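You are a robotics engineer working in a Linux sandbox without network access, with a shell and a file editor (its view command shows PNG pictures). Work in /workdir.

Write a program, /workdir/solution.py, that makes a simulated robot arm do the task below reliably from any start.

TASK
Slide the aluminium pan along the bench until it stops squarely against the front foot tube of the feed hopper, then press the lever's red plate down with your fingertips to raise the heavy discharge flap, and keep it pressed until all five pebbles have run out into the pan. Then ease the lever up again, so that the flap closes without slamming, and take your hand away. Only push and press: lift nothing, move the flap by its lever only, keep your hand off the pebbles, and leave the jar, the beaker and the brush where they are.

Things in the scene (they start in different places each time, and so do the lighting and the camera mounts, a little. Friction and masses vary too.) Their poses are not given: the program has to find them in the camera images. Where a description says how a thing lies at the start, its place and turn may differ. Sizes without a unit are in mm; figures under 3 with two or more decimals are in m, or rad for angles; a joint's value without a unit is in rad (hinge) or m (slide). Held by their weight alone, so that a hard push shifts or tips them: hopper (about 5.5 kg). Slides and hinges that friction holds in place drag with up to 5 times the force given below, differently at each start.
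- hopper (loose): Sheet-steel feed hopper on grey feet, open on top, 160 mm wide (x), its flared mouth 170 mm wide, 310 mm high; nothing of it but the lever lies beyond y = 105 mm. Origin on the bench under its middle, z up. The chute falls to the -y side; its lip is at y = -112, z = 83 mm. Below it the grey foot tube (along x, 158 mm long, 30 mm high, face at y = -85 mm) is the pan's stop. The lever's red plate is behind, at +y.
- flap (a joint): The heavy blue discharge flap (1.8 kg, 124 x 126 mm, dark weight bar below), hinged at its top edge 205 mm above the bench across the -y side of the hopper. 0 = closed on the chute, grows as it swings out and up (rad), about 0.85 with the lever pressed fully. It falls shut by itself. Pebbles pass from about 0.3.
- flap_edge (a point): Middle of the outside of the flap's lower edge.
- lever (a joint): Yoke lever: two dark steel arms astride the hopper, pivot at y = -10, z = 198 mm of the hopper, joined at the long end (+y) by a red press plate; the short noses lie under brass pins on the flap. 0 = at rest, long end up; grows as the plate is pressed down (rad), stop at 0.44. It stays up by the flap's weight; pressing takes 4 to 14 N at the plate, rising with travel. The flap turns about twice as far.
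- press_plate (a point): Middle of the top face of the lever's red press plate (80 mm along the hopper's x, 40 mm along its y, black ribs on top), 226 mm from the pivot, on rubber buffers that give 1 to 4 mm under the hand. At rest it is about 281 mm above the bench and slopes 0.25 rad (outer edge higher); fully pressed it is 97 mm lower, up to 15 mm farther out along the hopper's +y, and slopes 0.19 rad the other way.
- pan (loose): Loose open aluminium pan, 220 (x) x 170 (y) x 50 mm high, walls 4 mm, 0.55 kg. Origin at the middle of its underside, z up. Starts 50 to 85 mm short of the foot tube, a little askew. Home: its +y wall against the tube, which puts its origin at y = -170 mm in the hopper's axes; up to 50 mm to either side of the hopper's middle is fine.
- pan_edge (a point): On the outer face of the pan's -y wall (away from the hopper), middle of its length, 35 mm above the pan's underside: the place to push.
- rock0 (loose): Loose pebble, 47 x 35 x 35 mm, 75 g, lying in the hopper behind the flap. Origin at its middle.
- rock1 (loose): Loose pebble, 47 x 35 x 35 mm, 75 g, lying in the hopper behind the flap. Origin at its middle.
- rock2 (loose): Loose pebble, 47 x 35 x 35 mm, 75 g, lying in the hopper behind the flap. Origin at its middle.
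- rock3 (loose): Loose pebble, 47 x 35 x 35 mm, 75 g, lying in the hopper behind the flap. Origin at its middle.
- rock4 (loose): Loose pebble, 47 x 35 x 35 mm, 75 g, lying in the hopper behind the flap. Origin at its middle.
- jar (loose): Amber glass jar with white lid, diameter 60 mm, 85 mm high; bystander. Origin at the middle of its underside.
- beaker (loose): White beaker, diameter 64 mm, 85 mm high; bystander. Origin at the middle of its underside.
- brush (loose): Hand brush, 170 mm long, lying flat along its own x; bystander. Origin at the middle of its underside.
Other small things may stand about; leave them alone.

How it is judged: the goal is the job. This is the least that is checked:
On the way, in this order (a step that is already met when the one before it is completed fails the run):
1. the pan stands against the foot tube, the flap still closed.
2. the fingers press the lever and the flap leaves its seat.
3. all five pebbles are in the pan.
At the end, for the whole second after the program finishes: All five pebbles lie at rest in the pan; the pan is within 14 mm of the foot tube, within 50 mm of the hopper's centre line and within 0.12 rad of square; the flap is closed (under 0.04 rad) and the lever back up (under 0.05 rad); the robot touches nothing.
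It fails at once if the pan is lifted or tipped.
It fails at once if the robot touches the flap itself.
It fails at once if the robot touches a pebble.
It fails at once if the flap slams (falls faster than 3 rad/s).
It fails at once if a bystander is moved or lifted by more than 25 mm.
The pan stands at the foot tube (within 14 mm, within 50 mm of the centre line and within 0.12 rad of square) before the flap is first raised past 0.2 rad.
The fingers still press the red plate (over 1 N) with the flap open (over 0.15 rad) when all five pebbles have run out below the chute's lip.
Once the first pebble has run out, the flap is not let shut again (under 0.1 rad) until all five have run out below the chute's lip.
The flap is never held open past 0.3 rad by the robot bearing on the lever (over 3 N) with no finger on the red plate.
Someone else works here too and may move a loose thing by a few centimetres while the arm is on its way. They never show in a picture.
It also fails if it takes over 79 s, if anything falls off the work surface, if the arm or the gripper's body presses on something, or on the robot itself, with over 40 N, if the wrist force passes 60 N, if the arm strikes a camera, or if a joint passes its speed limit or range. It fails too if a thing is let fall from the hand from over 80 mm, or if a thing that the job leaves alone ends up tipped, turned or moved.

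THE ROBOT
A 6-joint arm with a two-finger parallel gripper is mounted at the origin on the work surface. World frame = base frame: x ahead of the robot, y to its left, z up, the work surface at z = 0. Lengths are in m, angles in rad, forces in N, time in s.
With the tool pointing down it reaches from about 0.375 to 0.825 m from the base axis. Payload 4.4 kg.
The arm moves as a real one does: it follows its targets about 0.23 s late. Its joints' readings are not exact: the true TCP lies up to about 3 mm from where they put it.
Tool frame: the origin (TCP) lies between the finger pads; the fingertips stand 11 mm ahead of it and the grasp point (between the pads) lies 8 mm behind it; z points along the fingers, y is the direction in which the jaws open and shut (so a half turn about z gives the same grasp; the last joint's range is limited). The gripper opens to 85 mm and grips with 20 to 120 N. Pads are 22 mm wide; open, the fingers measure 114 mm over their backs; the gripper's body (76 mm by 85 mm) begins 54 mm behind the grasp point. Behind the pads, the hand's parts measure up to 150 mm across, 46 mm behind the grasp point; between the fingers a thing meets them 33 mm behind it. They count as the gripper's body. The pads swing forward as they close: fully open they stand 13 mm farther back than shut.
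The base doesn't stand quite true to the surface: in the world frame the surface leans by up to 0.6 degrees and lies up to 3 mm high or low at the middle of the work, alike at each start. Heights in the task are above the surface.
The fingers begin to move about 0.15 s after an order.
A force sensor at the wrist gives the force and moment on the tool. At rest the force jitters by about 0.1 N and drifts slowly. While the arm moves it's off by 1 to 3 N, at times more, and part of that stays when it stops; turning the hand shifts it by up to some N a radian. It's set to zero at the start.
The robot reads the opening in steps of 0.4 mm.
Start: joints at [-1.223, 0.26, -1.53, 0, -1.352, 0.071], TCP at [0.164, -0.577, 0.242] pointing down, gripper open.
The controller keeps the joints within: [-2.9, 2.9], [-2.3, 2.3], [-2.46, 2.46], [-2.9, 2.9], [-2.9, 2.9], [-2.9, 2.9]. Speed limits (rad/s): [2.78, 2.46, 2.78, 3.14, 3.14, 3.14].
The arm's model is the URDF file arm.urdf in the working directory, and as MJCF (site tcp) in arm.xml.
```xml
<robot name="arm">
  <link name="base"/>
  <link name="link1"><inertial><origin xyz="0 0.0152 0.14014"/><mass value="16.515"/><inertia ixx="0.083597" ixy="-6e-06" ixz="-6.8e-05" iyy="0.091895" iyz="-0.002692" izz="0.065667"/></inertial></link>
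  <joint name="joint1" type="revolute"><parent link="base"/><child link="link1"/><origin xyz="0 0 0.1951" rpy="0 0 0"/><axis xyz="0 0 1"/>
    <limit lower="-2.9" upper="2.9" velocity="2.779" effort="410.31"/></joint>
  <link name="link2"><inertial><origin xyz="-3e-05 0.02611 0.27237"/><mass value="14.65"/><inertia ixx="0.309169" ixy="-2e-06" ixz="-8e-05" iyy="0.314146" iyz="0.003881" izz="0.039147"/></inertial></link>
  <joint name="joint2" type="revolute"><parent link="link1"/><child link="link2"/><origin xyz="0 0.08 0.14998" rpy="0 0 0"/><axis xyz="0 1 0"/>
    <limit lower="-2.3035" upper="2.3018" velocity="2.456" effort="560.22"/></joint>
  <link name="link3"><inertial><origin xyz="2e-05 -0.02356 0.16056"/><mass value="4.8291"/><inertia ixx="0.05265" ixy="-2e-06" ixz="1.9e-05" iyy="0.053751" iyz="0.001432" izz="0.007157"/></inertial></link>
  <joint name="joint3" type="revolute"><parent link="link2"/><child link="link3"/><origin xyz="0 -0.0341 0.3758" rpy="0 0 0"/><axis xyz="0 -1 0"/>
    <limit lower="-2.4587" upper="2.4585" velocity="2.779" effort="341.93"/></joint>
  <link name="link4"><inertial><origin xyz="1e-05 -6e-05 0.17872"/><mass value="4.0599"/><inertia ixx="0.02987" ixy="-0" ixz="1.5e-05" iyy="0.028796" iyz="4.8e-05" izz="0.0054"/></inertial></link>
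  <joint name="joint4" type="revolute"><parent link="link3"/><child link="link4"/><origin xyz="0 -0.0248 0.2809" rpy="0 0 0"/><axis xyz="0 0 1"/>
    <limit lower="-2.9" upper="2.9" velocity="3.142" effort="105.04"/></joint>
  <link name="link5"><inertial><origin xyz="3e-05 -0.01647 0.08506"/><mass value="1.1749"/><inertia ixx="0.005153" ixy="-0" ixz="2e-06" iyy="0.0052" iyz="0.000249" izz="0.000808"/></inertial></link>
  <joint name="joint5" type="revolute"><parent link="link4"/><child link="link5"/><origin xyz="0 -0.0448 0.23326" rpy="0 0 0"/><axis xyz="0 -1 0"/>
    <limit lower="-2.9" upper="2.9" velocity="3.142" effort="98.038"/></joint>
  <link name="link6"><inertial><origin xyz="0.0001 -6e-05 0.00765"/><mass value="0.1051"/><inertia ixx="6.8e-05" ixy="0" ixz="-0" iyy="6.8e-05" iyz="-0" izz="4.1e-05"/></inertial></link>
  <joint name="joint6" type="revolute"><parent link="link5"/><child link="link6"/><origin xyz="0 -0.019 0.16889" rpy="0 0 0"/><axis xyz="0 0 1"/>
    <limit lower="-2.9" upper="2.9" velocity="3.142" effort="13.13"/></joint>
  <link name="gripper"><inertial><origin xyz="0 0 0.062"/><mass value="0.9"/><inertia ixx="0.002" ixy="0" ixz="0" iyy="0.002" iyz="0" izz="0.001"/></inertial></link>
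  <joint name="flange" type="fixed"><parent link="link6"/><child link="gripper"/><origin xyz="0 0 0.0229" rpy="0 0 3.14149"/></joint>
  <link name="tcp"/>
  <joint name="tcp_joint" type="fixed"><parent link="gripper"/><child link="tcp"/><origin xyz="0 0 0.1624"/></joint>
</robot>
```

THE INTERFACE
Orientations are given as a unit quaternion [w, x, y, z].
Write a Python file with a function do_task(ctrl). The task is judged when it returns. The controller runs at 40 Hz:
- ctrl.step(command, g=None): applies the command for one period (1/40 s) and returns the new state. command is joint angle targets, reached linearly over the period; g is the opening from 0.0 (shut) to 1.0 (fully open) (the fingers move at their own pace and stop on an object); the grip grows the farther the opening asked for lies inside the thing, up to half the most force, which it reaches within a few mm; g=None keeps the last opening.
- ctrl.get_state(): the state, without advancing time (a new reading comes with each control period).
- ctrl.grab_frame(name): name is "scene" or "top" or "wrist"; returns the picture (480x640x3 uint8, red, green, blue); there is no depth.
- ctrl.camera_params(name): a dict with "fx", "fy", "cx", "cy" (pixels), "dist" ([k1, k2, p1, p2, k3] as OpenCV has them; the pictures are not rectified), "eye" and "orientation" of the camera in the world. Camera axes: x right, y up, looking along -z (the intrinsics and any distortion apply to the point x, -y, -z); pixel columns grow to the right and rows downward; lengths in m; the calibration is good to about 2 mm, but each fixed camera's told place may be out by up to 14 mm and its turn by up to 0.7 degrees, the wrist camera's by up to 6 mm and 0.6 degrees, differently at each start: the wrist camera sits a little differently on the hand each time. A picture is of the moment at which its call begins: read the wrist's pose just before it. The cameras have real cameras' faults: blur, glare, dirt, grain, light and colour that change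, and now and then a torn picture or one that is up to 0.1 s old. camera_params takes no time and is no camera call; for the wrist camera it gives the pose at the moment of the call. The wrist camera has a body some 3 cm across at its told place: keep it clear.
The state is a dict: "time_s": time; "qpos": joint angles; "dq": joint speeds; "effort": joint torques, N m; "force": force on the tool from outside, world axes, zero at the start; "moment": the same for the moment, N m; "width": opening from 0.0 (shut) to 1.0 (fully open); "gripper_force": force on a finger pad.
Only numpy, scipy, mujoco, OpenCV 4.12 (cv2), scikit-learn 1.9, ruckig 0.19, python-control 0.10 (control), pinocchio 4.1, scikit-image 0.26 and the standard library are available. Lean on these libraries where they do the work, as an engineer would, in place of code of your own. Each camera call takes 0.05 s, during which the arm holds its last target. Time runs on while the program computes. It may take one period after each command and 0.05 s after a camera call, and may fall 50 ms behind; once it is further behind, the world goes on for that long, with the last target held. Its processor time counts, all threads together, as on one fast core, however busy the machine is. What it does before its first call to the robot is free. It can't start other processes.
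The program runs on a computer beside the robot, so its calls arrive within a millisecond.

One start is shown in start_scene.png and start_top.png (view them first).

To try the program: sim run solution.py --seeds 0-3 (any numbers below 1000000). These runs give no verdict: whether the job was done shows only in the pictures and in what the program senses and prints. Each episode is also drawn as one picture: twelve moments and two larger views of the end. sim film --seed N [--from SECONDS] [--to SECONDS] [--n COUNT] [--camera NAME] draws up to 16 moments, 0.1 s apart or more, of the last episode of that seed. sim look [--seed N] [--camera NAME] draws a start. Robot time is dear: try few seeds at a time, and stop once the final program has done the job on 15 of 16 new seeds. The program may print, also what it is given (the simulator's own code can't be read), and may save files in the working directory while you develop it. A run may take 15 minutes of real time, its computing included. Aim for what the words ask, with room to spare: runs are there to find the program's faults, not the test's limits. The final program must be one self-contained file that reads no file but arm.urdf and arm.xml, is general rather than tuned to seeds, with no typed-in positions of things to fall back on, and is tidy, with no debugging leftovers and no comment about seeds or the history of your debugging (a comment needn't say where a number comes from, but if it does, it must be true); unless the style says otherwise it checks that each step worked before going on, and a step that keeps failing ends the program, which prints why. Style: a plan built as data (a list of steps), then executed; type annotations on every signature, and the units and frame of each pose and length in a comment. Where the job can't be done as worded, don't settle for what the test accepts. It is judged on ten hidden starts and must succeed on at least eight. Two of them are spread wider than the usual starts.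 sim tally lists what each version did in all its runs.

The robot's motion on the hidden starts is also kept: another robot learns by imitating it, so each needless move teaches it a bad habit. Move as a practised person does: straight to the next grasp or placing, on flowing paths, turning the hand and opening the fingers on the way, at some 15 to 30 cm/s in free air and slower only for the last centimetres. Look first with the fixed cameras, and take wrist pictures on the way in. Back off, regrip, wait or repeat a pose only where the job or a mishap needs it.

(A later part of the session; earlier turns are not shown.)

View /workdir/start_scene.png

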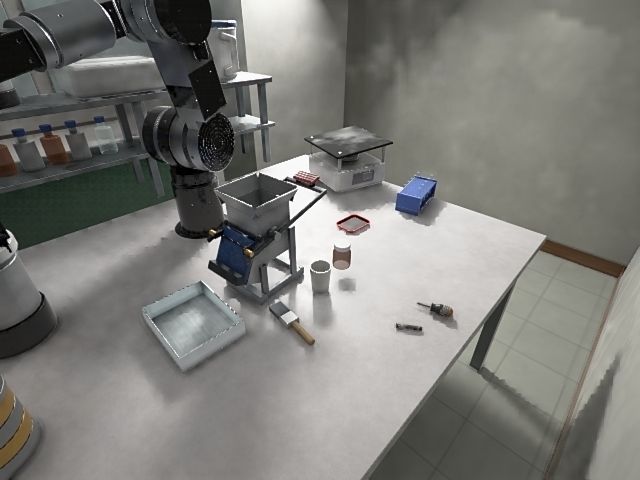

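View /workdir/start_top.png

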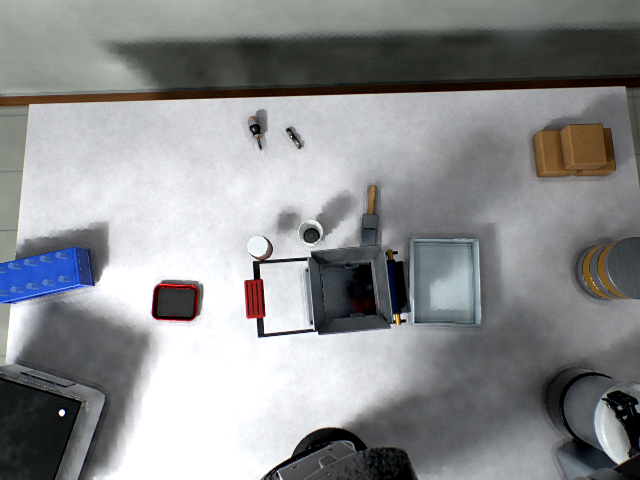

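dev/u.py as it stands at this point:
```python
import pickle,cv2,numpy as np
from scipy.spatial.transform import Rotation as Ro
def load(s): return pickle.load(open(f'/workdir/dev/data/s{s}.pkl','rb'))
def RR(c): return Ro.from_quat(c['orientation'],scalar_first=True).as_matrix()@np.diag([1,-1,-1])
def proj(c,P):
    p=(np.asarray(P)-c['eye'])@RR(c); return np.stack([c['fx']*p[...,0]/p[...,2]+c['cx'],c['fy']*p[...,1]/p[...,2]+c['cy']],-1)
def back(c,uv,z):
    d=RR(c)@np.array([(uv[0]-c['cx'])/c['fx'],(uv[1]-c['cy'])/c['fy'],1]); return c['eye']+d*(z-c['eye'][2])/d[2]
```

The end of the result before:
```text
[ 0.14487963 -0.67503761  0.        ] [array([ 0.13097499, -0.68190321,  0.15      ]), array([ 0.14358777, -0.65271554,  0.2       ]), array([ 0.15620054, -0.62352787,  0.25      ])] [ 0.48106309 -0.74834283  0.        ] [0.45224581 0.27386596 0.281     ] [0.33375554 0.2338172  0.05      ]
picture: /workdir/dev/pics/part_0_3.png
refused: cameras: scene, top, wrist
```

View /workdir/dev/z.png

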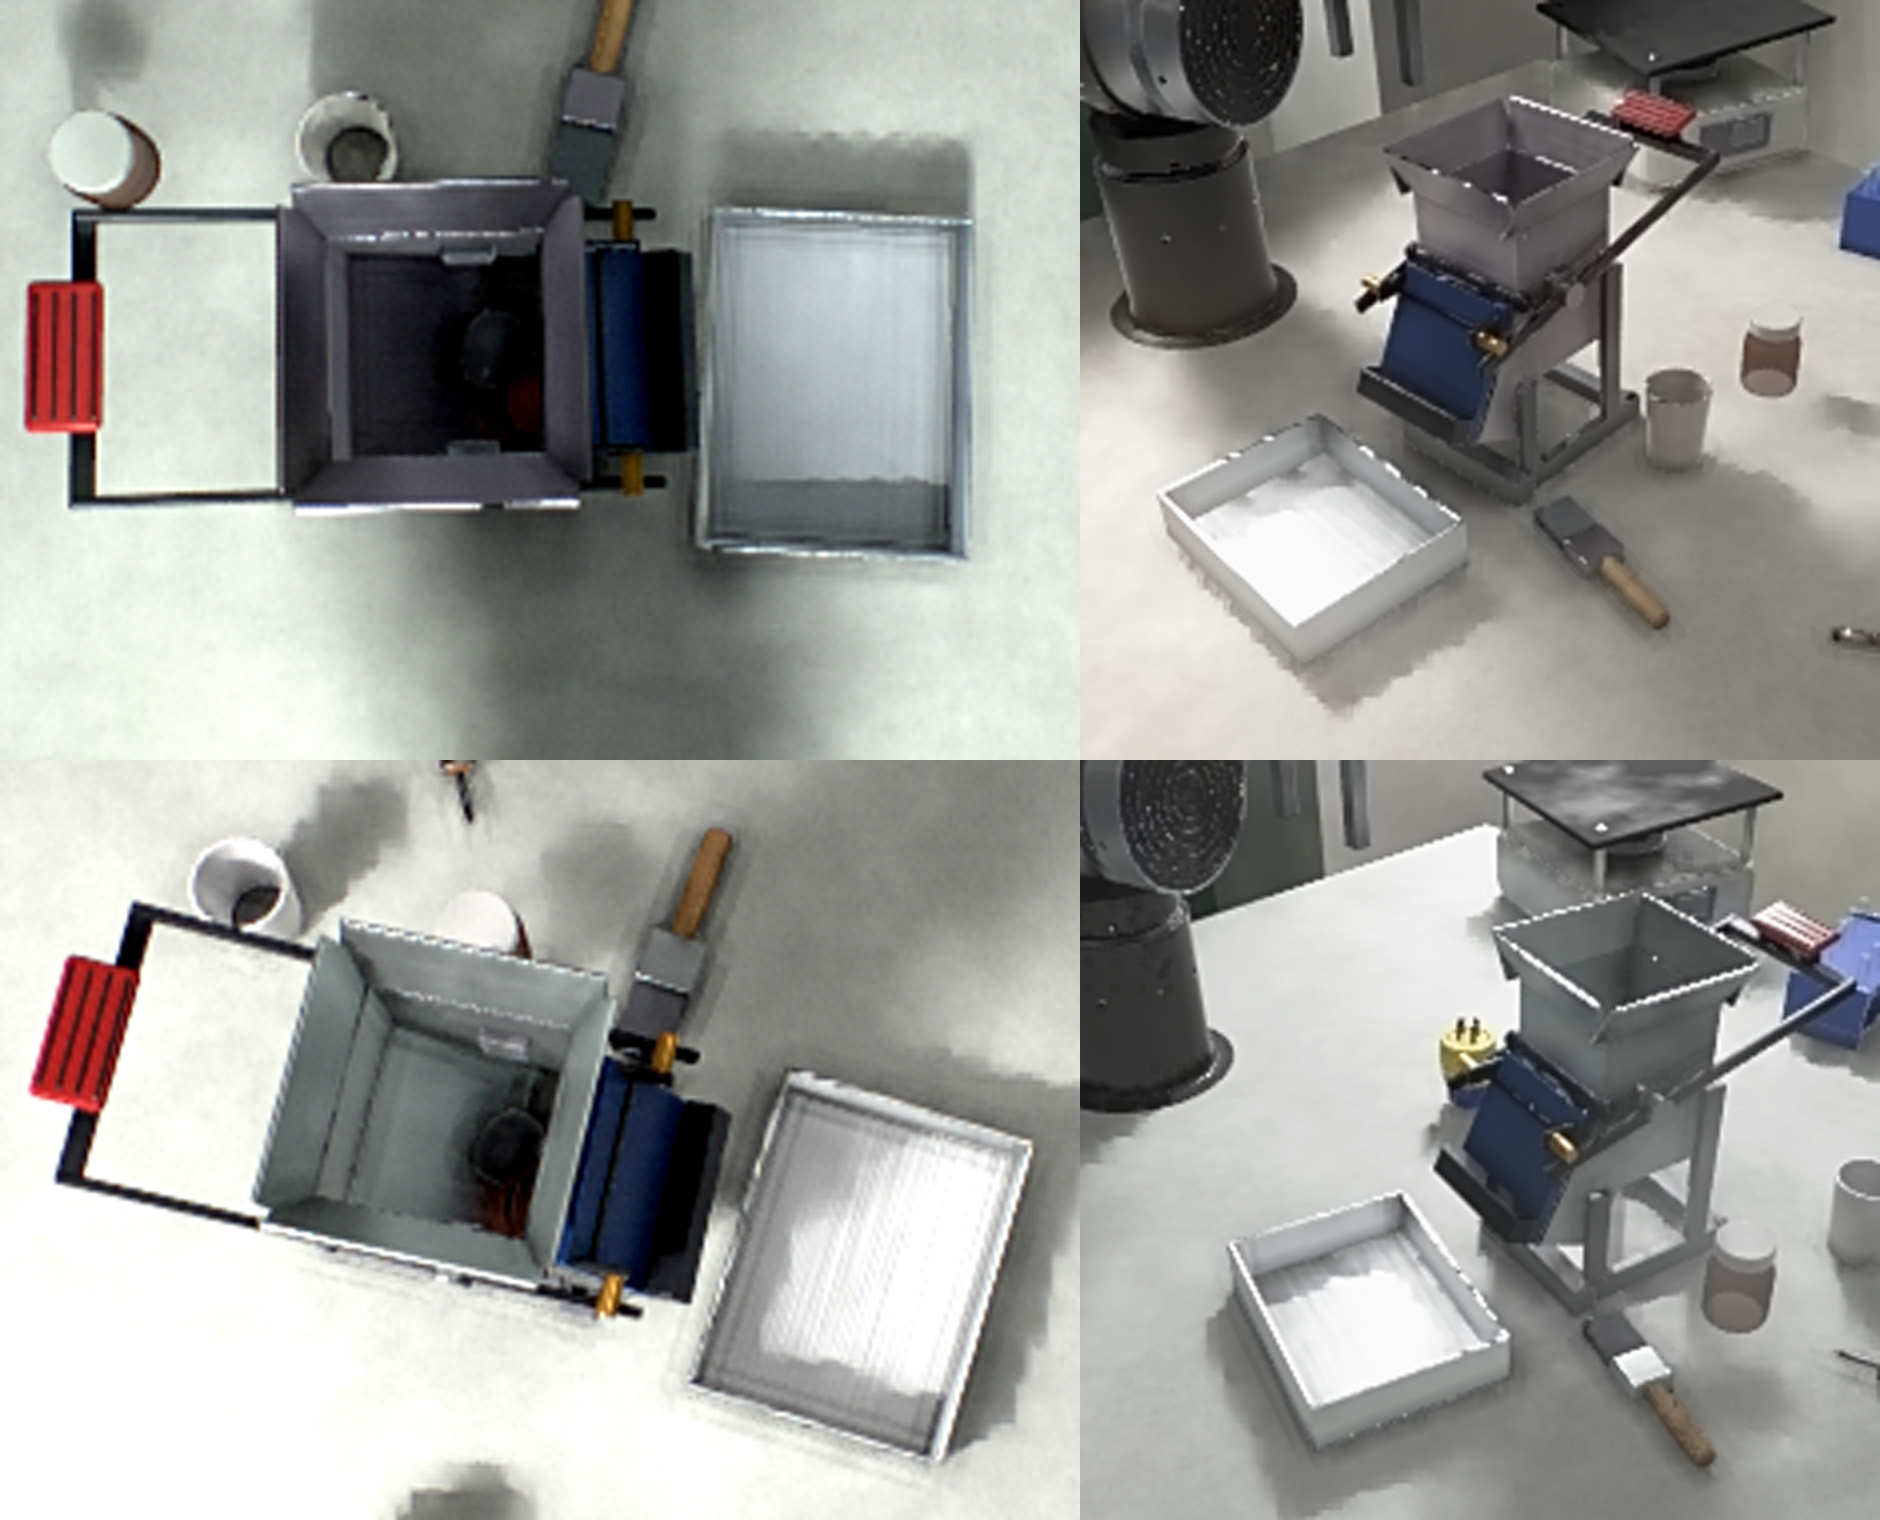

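```bash
cd /workdir/dev; python3 - <<'E'
from u import *
np.set_printoptions(precision=1,suppress=True)
for s,o,P in((3,(180,190),dict(plate=(65,357,.281),c1=(73,209,.262),c2=(69,507,.262),i1=(96,222,.26),i2=(94,494,.26),a1=(278,212,.226),a2=(278,494,.226),m1=(293,183,.31),m2=(570,180,.31),m3=(578,506,.31),m4=(296,513,.31),mb=(277,350,.31),mf=(586,340,.31),p1=(623,220,.17),p2=(632,474,.17),w1=(692,252,.1),w2=(698,450,.1))),
 (12,(135,135),dict(plate=(84,1034-760,.281),c1=(135,900-760,.262),c2=(55,1180-760,.262),i1=(152,922-760,.26),i2=(82,1178-760,.26),a1=(312,951-760,.226),a2=(256,1222-760,.226),m1=(342,918-760,.31),m2=(608,972-760,.31),m3=(540,1290-760,.31),m4=(262,1225-760,.31),mb=(287,1070-760,.31),mf=(586,1130-760,.31),p1=(664,1052-760,.17),p2=(609,1297-760,.17),w1=(731,1110-760,.1),w2=(690,1303-760,.1)))):
    c=load(s)['top'][0]
    W={k:back(c,(o[0]+(v[0]+.5)/4-.5,o[1]+(v[1]+.5)/4-.5),v[2]) for k,v in P.items()}
    ex=W['c1']-W['c2'];ex/=np.linalg.norm(ex);ey=np.cross([0,0,1],ex)
    print({k:(round((w-W['plate'])@ex*1e3),round((w-W['plate'])@ey*1e3+200)) for k,w in W.items()})
E
```

```text
{'plate': (0, 200), 'c1': (81, 201), 'c2': (-79, 201), 'i1': (74, 189), 'i2': (-73, 189), 'a1': (81, 94), 'a2': (-77, 94), 'm1': (87, 74), 'm2': (85, -72), 'm3': (-83, -72), 'm4': (-83, 73), 'mb': (0, 83), 'mf': (1, -78), 'p1': (77, -104), 'p2': (-72, -105), 'w1': (62, -150), 'w2': (-61, -149)}
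{'plate': (0, 200), 'c1': (82, 200), 'c2': (-78, 200), 'i1': (72, 188), 'i2': (-74, 187), 'a1': (82, 107), 'a2': (-75, 98), 'm1': (86, 74), 'm2': (88, -70), 'm3': (-82, -74), 'm4': (-80, 73), 'mb': (1, 81), 'mf': (4, -78), 'p1': (80, -99), 'p2': (-69, -100), 'w1': (66, -143), 'w2': (-58, -145)}
```

```bash
cd /workdir/dev; cat > p_head.py <<'E'
from __future__ import annotations

from dataclasses import dataclass, field
from pathlib import Path
from typing import Any, Callable, Sequence

import cv2
import mujoco
import numpy as np
from ruckig import InputParameter, OutputParameter, Ruckig
from scipy.interpolate import BSpline
from scipy.spatial.transform import Rotation

Array = np.ndarray
cv2.setNumThreads(1)

PAN_HALF = np.array([0.110, 0.085])
PAN_HEIGHT = 0.050
PAN_WALL = 0.004
PAN_HOME_Y = -0.170
PLATE = np.array([0.0, 0.200, 0.281])
PLATE_SLOPE = 0.25


def turn(yaw: float) -> Array:
    c, s = np.cos(yaw), np.sin(yaw)
    return np.array([[c, -s, 0.0], [s, c, 0.0], [0.0, 0.0, 1.0]])


def to_world(pose: Array, points) -> Array:
    return np.asarray(points) @ turn(pose[2]).T + [pose[0], pose[1], 0.0]


def relative(frame: Array, pose: Array) -> Array:
    return turn(frame[2]).T @ (pose - frame)


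def compose(frame: Array, pose) -> Array:
    return frame + turn(frame[2]) @ np.asarray(pose)


@dataclass
class View:
    image: Array
    matrix: Array
    eye: Array

    @staticmethod
    def of(params, image) -> View:
        k = np.array([[params["fx"], 0, params["cx"]], [0, params["fy"], params["cy"]], [0, 0, 1]])
        if np.any(params["dist"]):
            image = cv2.undistort(image, k, np.asarray(params["dist"], float))
        axes = Rotation.from_quat(params["orientation"], scalar_first=True).as_matrix() * [1, -1, -1]
        return View(image, k @ axes.T, np.asarray(params["eye"], float))

    def project(self, points: Array) -> Array:
        h = (points - self.eye) @ self.matrix.T
        return h[..., :2] / np.maximum(h[..., 2:], 1e-3)

    def locate(self, pixel, z: float) -> Array:
        ray = np.linalg.solve(self.matrix, [pixel[0], pixel[1], 1.0])
        return self.eye + ray * (z - self.eye[2]) / ray[2]


def edge_field(view: View, blur: float = 0.7) -> Array:
    grey = cv2.GaussianBlur(cv2.cvtColor(view.image, cv2.COLOR_RGB2GRAY).astype(np.float32), (0, 0), blur)
    gx, gy = cv2.Scharr(grey, -1, 1, 0, scale=1 / 32), cv2.Scharr(grey, -1, 0, 1, scale=1 / 32)
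    size = cv2.magnitude(gx, gy) + 1e-6
    grain = 0.5 + 2.5 * float(np.median(size[::6, ::6]))
    scale = 1 / (size * (size + grain))
    return cv2.merge([(gx * gx - gy * gy) * scale, 2 * gx * gy * scale])


def ring(x: float, y: float, z: float) -> Array:
    corners = np.array([[-x, -y, z], [x, -y, z], [x, y, z], [-x, y, z]])
    return np.stack([corners, np.roll(corners, -1, axis=0)], axis=1)


def sample(lines, spacing: float) -> Array:
    out = []
    for a, b in np.asarray(lines, float):
        n = max(2, round(np.linalg.norm(b - a) / spacing))
        at = a + (b - a) * ((np.arange(n) + 0.5) / n)[:, None]
        out.append(np.stack([at, at + 1e-3 * (b - a)], axis=1))
    return np.concatenate(out)


def hopper_edges(eye: Array) -> Array:
    plate = ring(0.040, 0.020, 0.0) @ Rotation.from_euler("x", PLATE_SLOPE).as_matrix().T + PLATE
    side = np.array([
        [[0.085, -0.070, 0.310], [0.085, 0.070, 0.310]],
        [[0.0, 0.080, 0.310], [0.070, 0.080, 0.310]],
        [[0.0, -0.080, 0.310], [0.070, -0.080, 0.310]],
        [[0.080, 0.120, 0.235], [0.080, 0.198, 0.255]],
        [[0.074, 0.120, 0.235], [0.074, 0.185, 0.252]],
        [[0.046, 0.201, 0.260], [0.080, 0.201, 0.260]],
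    ])
    return np.concatenate([sample(plate, 0.006), sample(np.concatenate([side, side * [-1, 1, 1]]), 0.012)])


def pan_edges(eye: Array) -> Array:
    inner = PAN_HALF - PAN_WALL
    rim = sample(np.concatenate([ring(*PAN_HALF, PAN_HEIGHT), ring(*inner, PAN_HEIGHT)]), 0.012)
    foot = sample(ring(*PAN_HALF, 0.0), 0.012)
    toward = foot[:, 0, :2] + 1e-3 * (eye[:2] - foot[:, 0, :2])
    foot = foot[(np.abs(toward) > PAN_HALF).any(axis=1)]
    floor = sample(ring(*inner, PAN_WALL), 0.012)
    at_rim = floor[:, 0, :2] + (eye[:2] - floor[:, 0, :2]) * (PAN_HEIGHT - PAN_WALL) / (eye[2] - PAN_WALL)
    floor = floor[(np.abs(at_rim) < inner).all(axis=1)]
    return np.concatenate([rim, foot, floor])


def scores(view, edges, marks, pose, shifts, yaws):
    moved = (shifts @ view.matrix[:, :2].T).astype(np.float32)
    out = np.empty((len(yaws), len(shifts)), np.float32)
    for i, yaw in enumerate(yaws):
        world = to_world(pose + [0, 0, yaw], marks)
        along = np.diff(view.project(world), axis=1)[:, 0]
        angle = 2 * np.arctan2(along[:, 1], along[:, 0])
        wanted = -np.stack([np.cos(angle), np.sin(angle)], axis=1).astype(np.float32)
        h = ((world[:, 0] - view.eye) @ view.matrix.T).astype(np.float32)
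        u, v, w = (moved[:, k, None] + h[:, k] for k in range(3))
        w = np.maximum(w, 1e-3)
        found = cv2.remap(edges, u / w, v / w, cv2.INTER_LINEAR)
        out[i] = found.reshape(len(shifts), -1) @ wanted.ravel()
    return out / len(marks)


def grid(reach, step):
    n = int(np.ceil(reach / step - 1e-6))
    return np.arange(-n, n + 1) * step


def fit(view, edges, model, guess, reach, swing, step=0.005):
    marks = model(turn(guess[2]).T @ (view.eye - [guess[0], guess[1], 0]))
    middle = to_world(guess, marks[:, 0].mean(axis=0))
    pixel = np.linalg.norm(middle - view.eye) / np.sqrt(abs(np.linalg.det(view.matrix)))
    pose = guess
    for stride in (2, 1, 1):
        blur = 0.5 * step / pixel
        soft = cv2.blur(edges, (2 * round(1.5*blur) + 1,) * 2) if blur > 0.5 else edges
        shifts = np.stack(np.meshgrid(*[grid(reach, step)] * 2), axis=-1).reshape(-1, 2)
        yaws = grid(swing, step / 0.12)
        table = scores(view, soft, marks[::stride], pose, shifts, yaws)
        i, j = np.unravel_index(table.argmax(), table.shape)
        pose = pose + [*shifts[j], yaws[i]]
        reach, swing, step = 1.6 * step, step / 0.12, step / 3
    return pose, float(table[i, j])


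def find_hopper(view, edges):
    rgb = cv2.GaussianBlur(view.image, (0, 0), 1.5).astype(np.float32)
    red = (rgb[..., 0] - np.maximum(rgb[..., 1], rgb[..., 2]) - np.abs(rgb[..., 1] - rgb[..., 2])) / (rgb[..., 0] + 20)
    _, _, stats, centres = cv2.connectedComponentsWithStats(
        cv2.morphologyEx((red > 0.12).astype(np.uint8), cv2.MORPH_OPEN, np.ones((9, 9), np.uint8)))
    marks = hopper_edges(view.eye) - [0, PLATE[1], 0]
    soft = cv2.blur(edges, (3, 3))
    shifts = np.stack(np.meshgrid(*[grid(0.02, 0.005)] * 2), axis=-1).reshape(-1, 2)
    yaws = grid(np.pi, 0.025)
    found = []
    for k in 1 + np.argsort(-stats[1:, cv2.CC_STAT_AREA])[:3]:
        at = np.array([*view.locate(centres[k], PLATE[2])[:2], 0.0])
        table = scores(view, soft, marks, at, shifts, yaws)
        i, j = np.unravel_index(table.argmax(), table.shape)
        guess = compose(at + [*shifts[j], yaws[i]], [0, -PLATE[1], 0])
        found.append(fit(view, edges, hopper_edges, guess, 0.01, 0.04, 0.003))
    return max(found, key=lambda f: f[1])
E
cat > t1.py <<'E'
from u import load
from p_head import *
import time
np.set_printoptions(precision=3,suppress=True,linewidth=200)
def draw(v,items,k=2,half=(150,110)):
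    im=cv2.resize(v.image,None,fx=k,fy=k,interpolation=cv2.INTER_CUBIC);A=[]
    for m,p in items:
        uv=v.project(to_world(p,m(turn(p[2]).T@(v.eye-[p[0],p[1],0]))[:,0]));A.append(uv)
        for q in uv: cv2.circle(im,tuple(np.round((q+.5)*k-.5).astype(int).tolist()),1,(0,255,0),-1)
    A=np.vstack(A);c=(A.min(0)+A.max(0))/2*k
    return cv2.getRectSubPix(im,(480,300),tuple(c.round()))
if __name__=='__main__':
  T=[];S=[]
  for s in range(16):
    d=load(s);t=time.time()
    v=View.of(d['top'][0],d['top'][1][0]);e=edge_field(v)
    h,sh=find_hopper(v,e);t1=time.time()
    p,sp=fit(v,e,pan_edges,compose(h,[0,-.24,0]),.07,.4);t2=time.time()
    w=View.of(d['scene'][0],d['scene'][1][0]);e=edge_field(w)
    p2,sp2=fit(w,e,pan_edges,p,.06,.2)
    print(s,h,'%.2f'%sh,relative(h,p),'%.2f'%sp,p2-p,'%.2f'%sp2,'t %.3f %.3f %.3f'%(t1-t,t2-t1,time.time()-t2))
    T.append(draw(v,[(hopper_edges,h),(pan_edges,p)]));S.append(draw(w,[(pan_edges,p2)],3))
  g=lambda L:np.vstack([np.hstack(L[i*4:i*4+4]) for i in range(4)])[:,:,::-1]
  cv2.imwrite('z.png',g(T));cv2.imwrite('z2.png',g(S))
E
python3 t1.py
```

View /workdir/dev/z.png

```text
0 [ 0.509  0.12  -0.319] 0.72 [ 0.016 -0.229  0.051] 0.69 [ 0.011 -0.008 -0.037] 0.46 t 0.059 0.020 0.015
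1 [0.585 0.116 0.292] 0.73 [-0.021 -0.23  -0.028] 0.64 [ 0.028 -0.03   0.005] 0.53 t 0.051 0.018 0.013
2 [ 0.552 -0.01  -0.267] 0.67 [ 0.009 -0.238 -0.106] 0.57 [-0.016  0.013  0.023] 0.60 t 0.048 0.017 0.011
3 [0.464 0.073 0.053] 0.76 [-0.024 -0.245 -0.069] 0.68 [ 0.007  0.006 -0.009] 0.52 t 0.080 0.017 0.012
4 [ 0.501 -0.029 -0.308] 0.59 [ 0.017 -0.235 -0.051] 0.69 [-0.011 -0.005  0.023] 0.64 t 0.143 0.018 0.013
5 [ 0.608  0.082 -0.144] 0.77 [-0.024 -0.242 -0.116] 0.69 [ 0.001 -0.006  0.009] 0.67 t 0.047 0.020 0.012
6 [ 0.589  0.123 -0.078] 0.67 [ 0.028 -0.238 -0.037] 0.59 [-0.006  0.006 -0.005] 0.56 t 0.044 0.017 0.012
7 [ 0.553  0.147 -0.169] 0.75 [-0.007 -0.23   0.069] 0.71 [ 0.026  0.018 -0.014] 0.48 t 0.042 0.017 0.011
8 [0.469 0.096 0.178] 0.69 [ 0.017 -0.24  -0.042] 0.69 [ 0.019 -0.004  0.014] 0.61 t 0.128 0.018 0.013
9 [0.483 0.054 0.181] 0.69 [ 0.    -0.229  0.083] 0.50 [-0.017  0.005  0.028] 0.46 t 0.084 0.018 0.012
10 [ 0.538  0.002 -0.233] 0.67 [-0.001 -0.247  0.069] 0.71 [0.001 0.003 0.014] 0.71 t 0.082 0.018 0.013
11 [ 0.567  0.095 -0.303] 0.69 [-0.027 -0.221 -0.102] 0.57 [ 0.044 -0.036  0.028] 0.48 t 0.044 0.019 0.013
12 [ 0.589  0.16  -0.233] 0.77 [ 0.003 -0.247 -0.065] 0.68 [ 0.012 -0.021 -0.014] 0.61 t 0.081 0.018 0.012
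13 [ 0.612  0.108 -0.158] 0.72 [-0.016 -0.225 -0.116] 0.54 [-0.018 -0.012 -0.014] 0.66 t 0.046 0.019 0.013
14 [0.576 0.089 0.219] 0.75 [ 0.007 -0.233  0.06 ] 0.57 [ 0.001 -0.01   0.009] 0.55 t 0.127 0.017 0.011
15 [ 0.557  0.053 -0.306] 0.76 [ 0.006 -0.253 -0.019] 0.65 [ 0.004 -0.007 -0.005] 0.68 t 0.081 0.018 0.013
```

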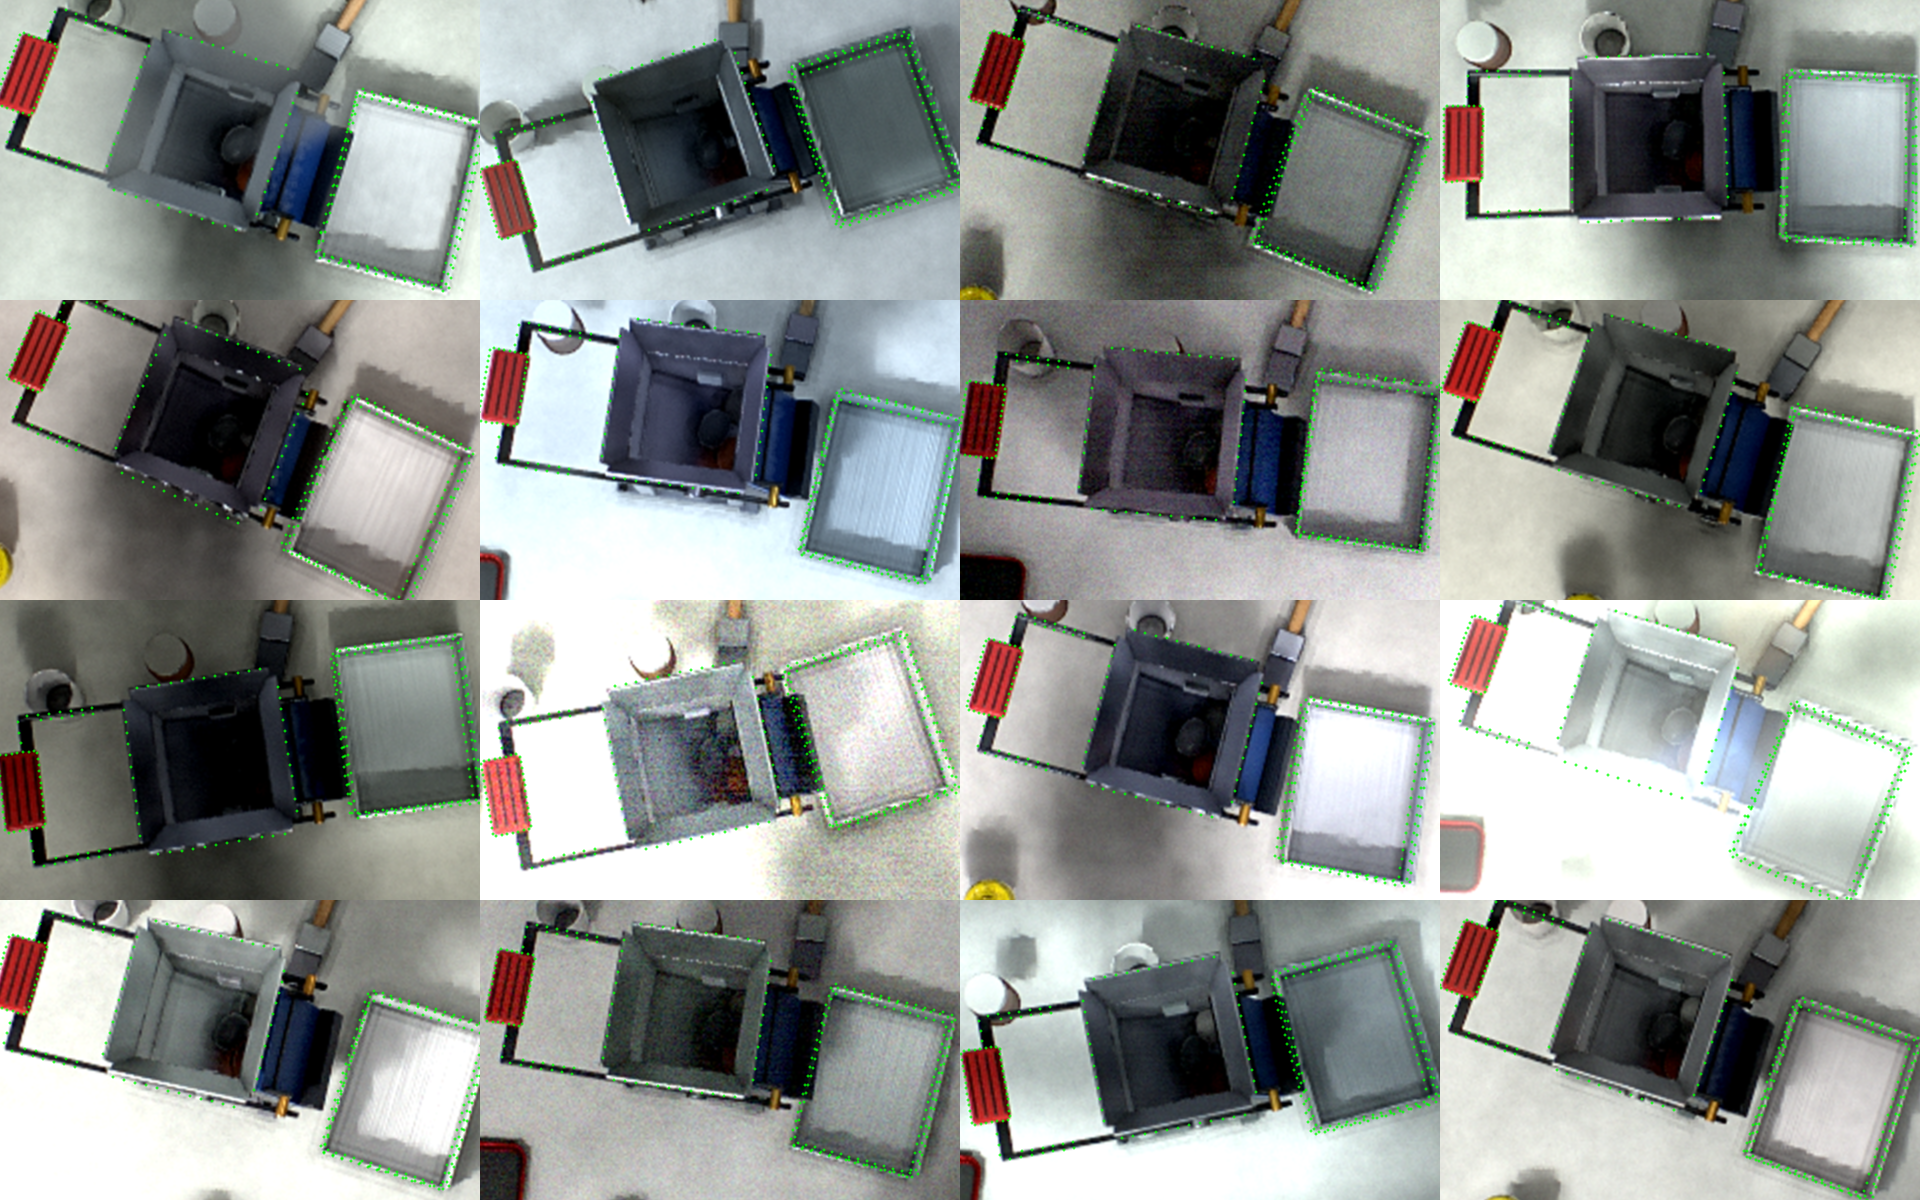

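```bash
cd /workdir/dev; cat > rec.py <<'E'
import pickle
class Rec:
    def __init__(s,c): s.c=c; s.steps=[]; s.frames=[]; s.notes=[]; s.key="%.6f"%c.camera_params('top')['eye'][0]
    def step(s,q,g=None):
        st=s.c.step(q,g); s.steps.append((q.copy(),g,st)); return st
    def get_state(s): return s.c.get_state()
    def camera_params(s,n): return s.c.camera_params(n)
    def grab_frame(s,n):
        p=s.c.camera_params(n); st=s.c.get_state(); im=s.c.grab_frame(n); s.frames.append((n,st,p,im)); return im
    def save(s):
        print('KEY',s.key); pickle.dump((s.steps,s.frames,s.notes),open(f'/workdir/dev/data/k{s.key}.pkl','wb'))
E
cat > go.sh <<'E'
cd /workdir; sim run $1 --seeds $2 $3 > dev/last.log 2>&1; python3 - <<'P'
import re,os
t=open('dev/last.log').read();print(re.sub(r' *KEY.*\n','',t))
for s,k in re.findall(r'seed (\d+):.*?KEY ([\d.]+)',t,re.S):
    if os.path.exists(f'dev/data/k{k}.pkl'): os.rename(f'dev/data/k{k}.pkl',f'dev/data/r{s}.pkl')
P
E
cat p_head.py rec.py > ex.py; cat >> ex.py <<'E'
np.set_printoptions(precision=3,suppress=True,linewidth=200)
M=mujoco.MjModel.from_xml_path('arm.xml');D=mujoco.MjData(M)
def fk(q):
    D.qpos[:]=q;mujoco.mj_kinematics(M,D);mujoco.mj_comPos(M,D);return D.site_xpos[0].copy(),D.site_xmat[0].reshape(3,3).copy()
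def do_task(c):
    c=Rec(c)
    try: run(c)
    finally: c.save()
def run(c):
    q=c.get_state()['qpos'].copy();p0,R=fk(q);R0=np.round(R);print(R)
    cur=np.array([*p0,Rotation.from_matrix(R@R0.T).as_rotvec()[2]])
    def send(p,g=None):
        nonlocal q,cur
        J=np.zeros((6,6))
        for _ in range(3):
            x,R=fk(q);mujoco.mj_jacSite(M,D,J[:3],J[3:],0)
            q=q+np.linalg.solve(J,np.r_[p[:3]-x,Rotation.from_matrix(turn(p[3])@R0@R.T).as_rotvec()])
        cur=p.copy();return c.step(q,g)
    def look(n):
        p=c.camera_params(n);return View.of(p,c.grab_frame(n))
    def move(p,T,g=None,cams=(),stop=None,lin=False):
        a=cur.copy();t0=c.get_state()['time_s'];k=0
        while True:
            u=min(1,(c.get_state()['time_s']+.025-t0)/T)
            st=send(a+(p-a)*(u if lin else u*u*(3-2*u)),g);k+=1
            if stop and stop(st): return True
            if cams and k%6==0: look(cams[k//6%len(cams)])
            if u>=1:return False
    v=look('top');e=edge_field(v);h,_=find_hopper(v,e);p,_=fit(v,e,pan_edges,compose(h,[0,-.24,0]),.07,.4);look('scene');print(h,p,relative(h,p))
    P=lambda f,x,y,z:np.r_[to_world(f,[x,y,z]),h[2]]
    C=('wrist','top','wrist','scene')
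    move(P(p,0,-.135,.245),2.5,cams=C);move(P(p,0,-.135,.12),1.2,cams=C);move(cur,.5)
    v=look('wrist');pw,s=fit(v,edge_field(v,1.2),pan_edges,p,.06,.2);print('wrist pan',pw-p,s)
    h[:2]+=(pw-p)[:2]*0
    move(P(pw,0,-.125,.025),1.5,cams=C);move(cur,.5);f0=c.get_state()['force']
    ey=turn(h[2])[:,1]
    print(move(cur+np.r_[ey*.16,0],.16/.015,lin=True,stop=lambda s:(f0-s['force'])@ey>9),c.get_state()['time_s'])
    x,_=fk(c.get_state()['qpos']);print('stop',relative(h,np.r_[x[:2],0]));send(np.r_[x,h[2]]);move(cur,.5)
    move(cur-np.r_[ey*.02,0],.5);move(P(h,0,-.26,.38),2,cams=C);move(P(h,0,.19,.38),3,cams=C);move(cur,.5)
    v=look('wrist');hw,s=fit(v,edge_field(v,1.2),hopper_edges,h,.05,.1);print('wrist hop',hw-h,s);h=hw
    move(P(h,0,.2,.315),1.5,g=0.,cams=C);move(cur,.5);f0=c.get_state()['force']
    for a in np.arange(0,.5,.004):
        st=send(P(h,0,-.01+.226*np.cos(.376-a),.198+.226*np.sin(.376-a)+.011)) if a else (move(P(h,0,.2,.292),1),c.get_state())[1]
        if round(a/.004)%10==0: look('scene')
        if (st['force']-f0)[2]>22:break
    x,_=fk(st['qpos']);print(a,x,st['time_s']);send(np.r_[x,h[2]]);move(cur,3,cams=('top','scene','wrist'))
    for a in np.arange(.43,-.03,-.006): send(P(h,0,-.01+.226*np.cos(.376-a),.198+.226*np.sin(.376-a)+.011))
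    move(cur+[0,0,.06,0],1,cams=C)
E
bash go.sh dev/ex.py 3 --film
```

```text
seed 3: stopped at 34.90 s: the program stopped with an error, or used up its computing time (34.9 s, 0.07 s of it while the program computed)
  peaks (forces smoothed over 0.04 s; joint_speed as a share of its limit): {'wrist_N': 32.98, 'joint_speed': 0.19}
  printed:
    Traceback (most recent call last):
      File "/workdir/dev/ex.py", line 186, in do_task
        finally: c.save()
                 ~~~~~~^^
      File "/workdir/dev/ex.py", line 178, in save
        print('                            ~~~~~~~~~~~^^^^^^^^^^^^^^^^^^^^^^^^^^^^^^^^^^^^^^^^^^^^^^^^^^^^^^^^^^^^^^^^^^^^^^^^^
    OSError: [Errno 27] File too large
    [[ 0.273 -0.962 -0.   ]
     [-0.962 -0.273  0.001]
     [-0.001 -0.    -1.   ]]
    [0.464 0.073 0.053] [ 0.453 -0.173 -0.017] [-0.024 -0.245 -0.069]
    wrist pan [ 0.033 -0.024  0.009] 0.15673911571502686
    True 15.675
    stop [ 0.    -0.261 -0.053]
    wrist hop [0.002 0.01  0.009] 0.49860668182373047
    0.47600000000000003 [0.453 0.298 0.195] 28.9
seed 3 drawn, picture: /workdir/pics/film_17_3.png
1 run
```

View /workdir/pics/film_17_3.png

```bash
cd /workdir/dev; ls -la data/k*; rm data/k*
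```

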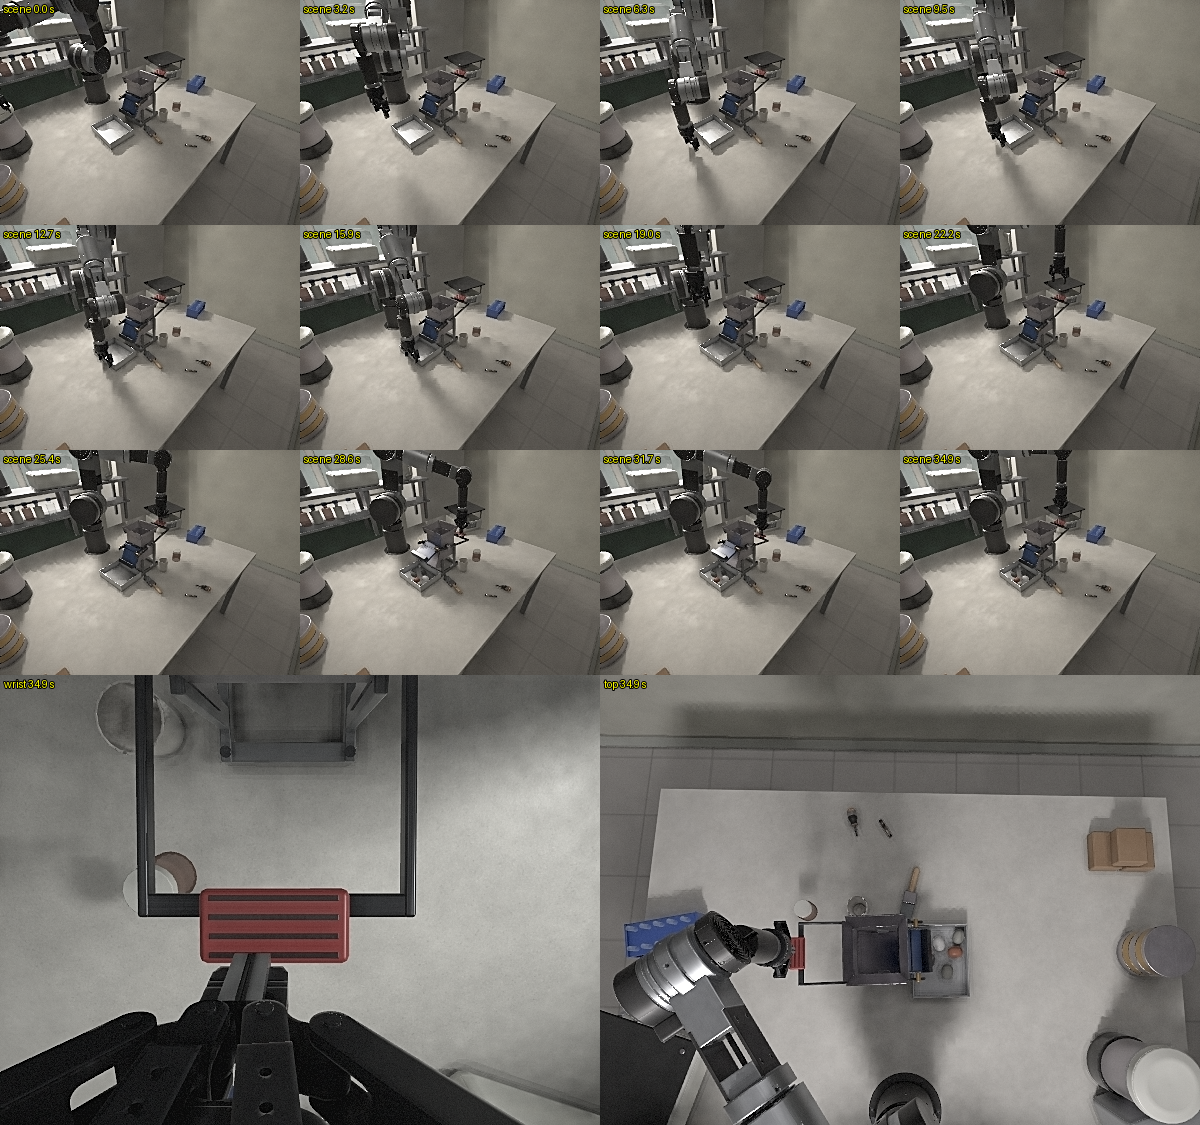

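```text
ls: cannot access 'data/k*': No such file or directory
rm: cannot remove 'data/k*': No such file or directory
```

```bash
cd /workdir/dev; ls -la data/r*; for f in rec.py ex.py; do sed -i "s/pickle.dump((s.steps,s.frames,s.notes)/import cv2; pickle.dump((s.steps,[(*f[:3],cv2.imencode('.jpg',f[3],[1,97,cv2.IMWRITE_JPEG_SAMPLING_FACTOR,cv2.IMWRITE_JPEG_SAMPLING_FACTOR_444])[1]) for f in s.frames],s.notes)/" $f; done
sed -i "s/print('wrist pan',pw-p,s)/print('wrist pan',pw-p,s);pw=p/" ex.py
cat >> u.py <<'E'
def run(s):
    a,f,n=pickle.load(open(f'/workdir/dev/data/r{s}.pkl','rb')); return a,[(*x[:3],cv2.imdecode(x[3],1)) for x in f],n
def sheet(L,n,name='z.png'):
    L=list(L)+[np.zeros_like(L[0])]*(-len(L)%n)
    cv2.imwrite('/workdir/dev/'+name,np.vstack([np.hstack(L[i:i+n]) for i in range(0,len(L),n)])[:,:,::-1])
def lab(im,t):
    im=im.copy();cv2.putText(im,t,(3,14),0,.5,(255,255,0),1);return im
E
bash go.sh dev/ex.py 9; python3 - <<'E'
from u import *
from ex import fk
a,f,_=run(9)
sheet([lab(cv2.resize(x[3],(320,240),interpolation=cv2.INTER_AREA),'%.1f z%.2f'%(x[1]['time_s'],fk(x[1]['qpos'])[0][2])) for x in f if x[0]=='wrist'],6)
try:
    import matplotlib;print('mpl')
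except Exception as e: print(e)
E
```

View /workdir/dev/z.png

```text
-rw-r--r-- 1 agent agent 67108864 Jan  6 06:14 data/r3.pkl
seed 9: ran (32.78 s, 0.26 s of it while the program computed)
  peaks (forces smoothed over 0.04 s; joint_speed as a share of its limit): {'wrist_N': 32.53, 'joint_speed': 0.19}
  printed:
    [[ 0.273 -0.962 -0.   ]
     [-0.962 -0.273  0.001]
     [-0.001 -0.    -1.   ]]
    [0.483 0.054 0.181] [ 0.524 -0.171  0.264] [ 0.    -0.229  0.083]
    wrist pan [ 0.002 -0.03  -0.097] 0.15534433722496033
    True 12.0667
    stop [ 0.011 -0.272 -0.181]
    wrist hop [-0.018 -0.006  0.   ] 0.4381502866744995
    0.47600000000000003 [0.427 0.26  0.195] 25.2917
seed 9 drawn, picture: /workdir/pics/film_18_9.png
1 run

Traceback (most recent call last):
  File "<stdin>", line 2, in <module>
  File "/workdir/dev/ex.py", line 180, in <module>
    M=mujoco.MjModel.from_xml_path('arm.xml');D=mujoco.MjData(M)
ValueError: ParseXML: Error opening file 'arm.xml'
```

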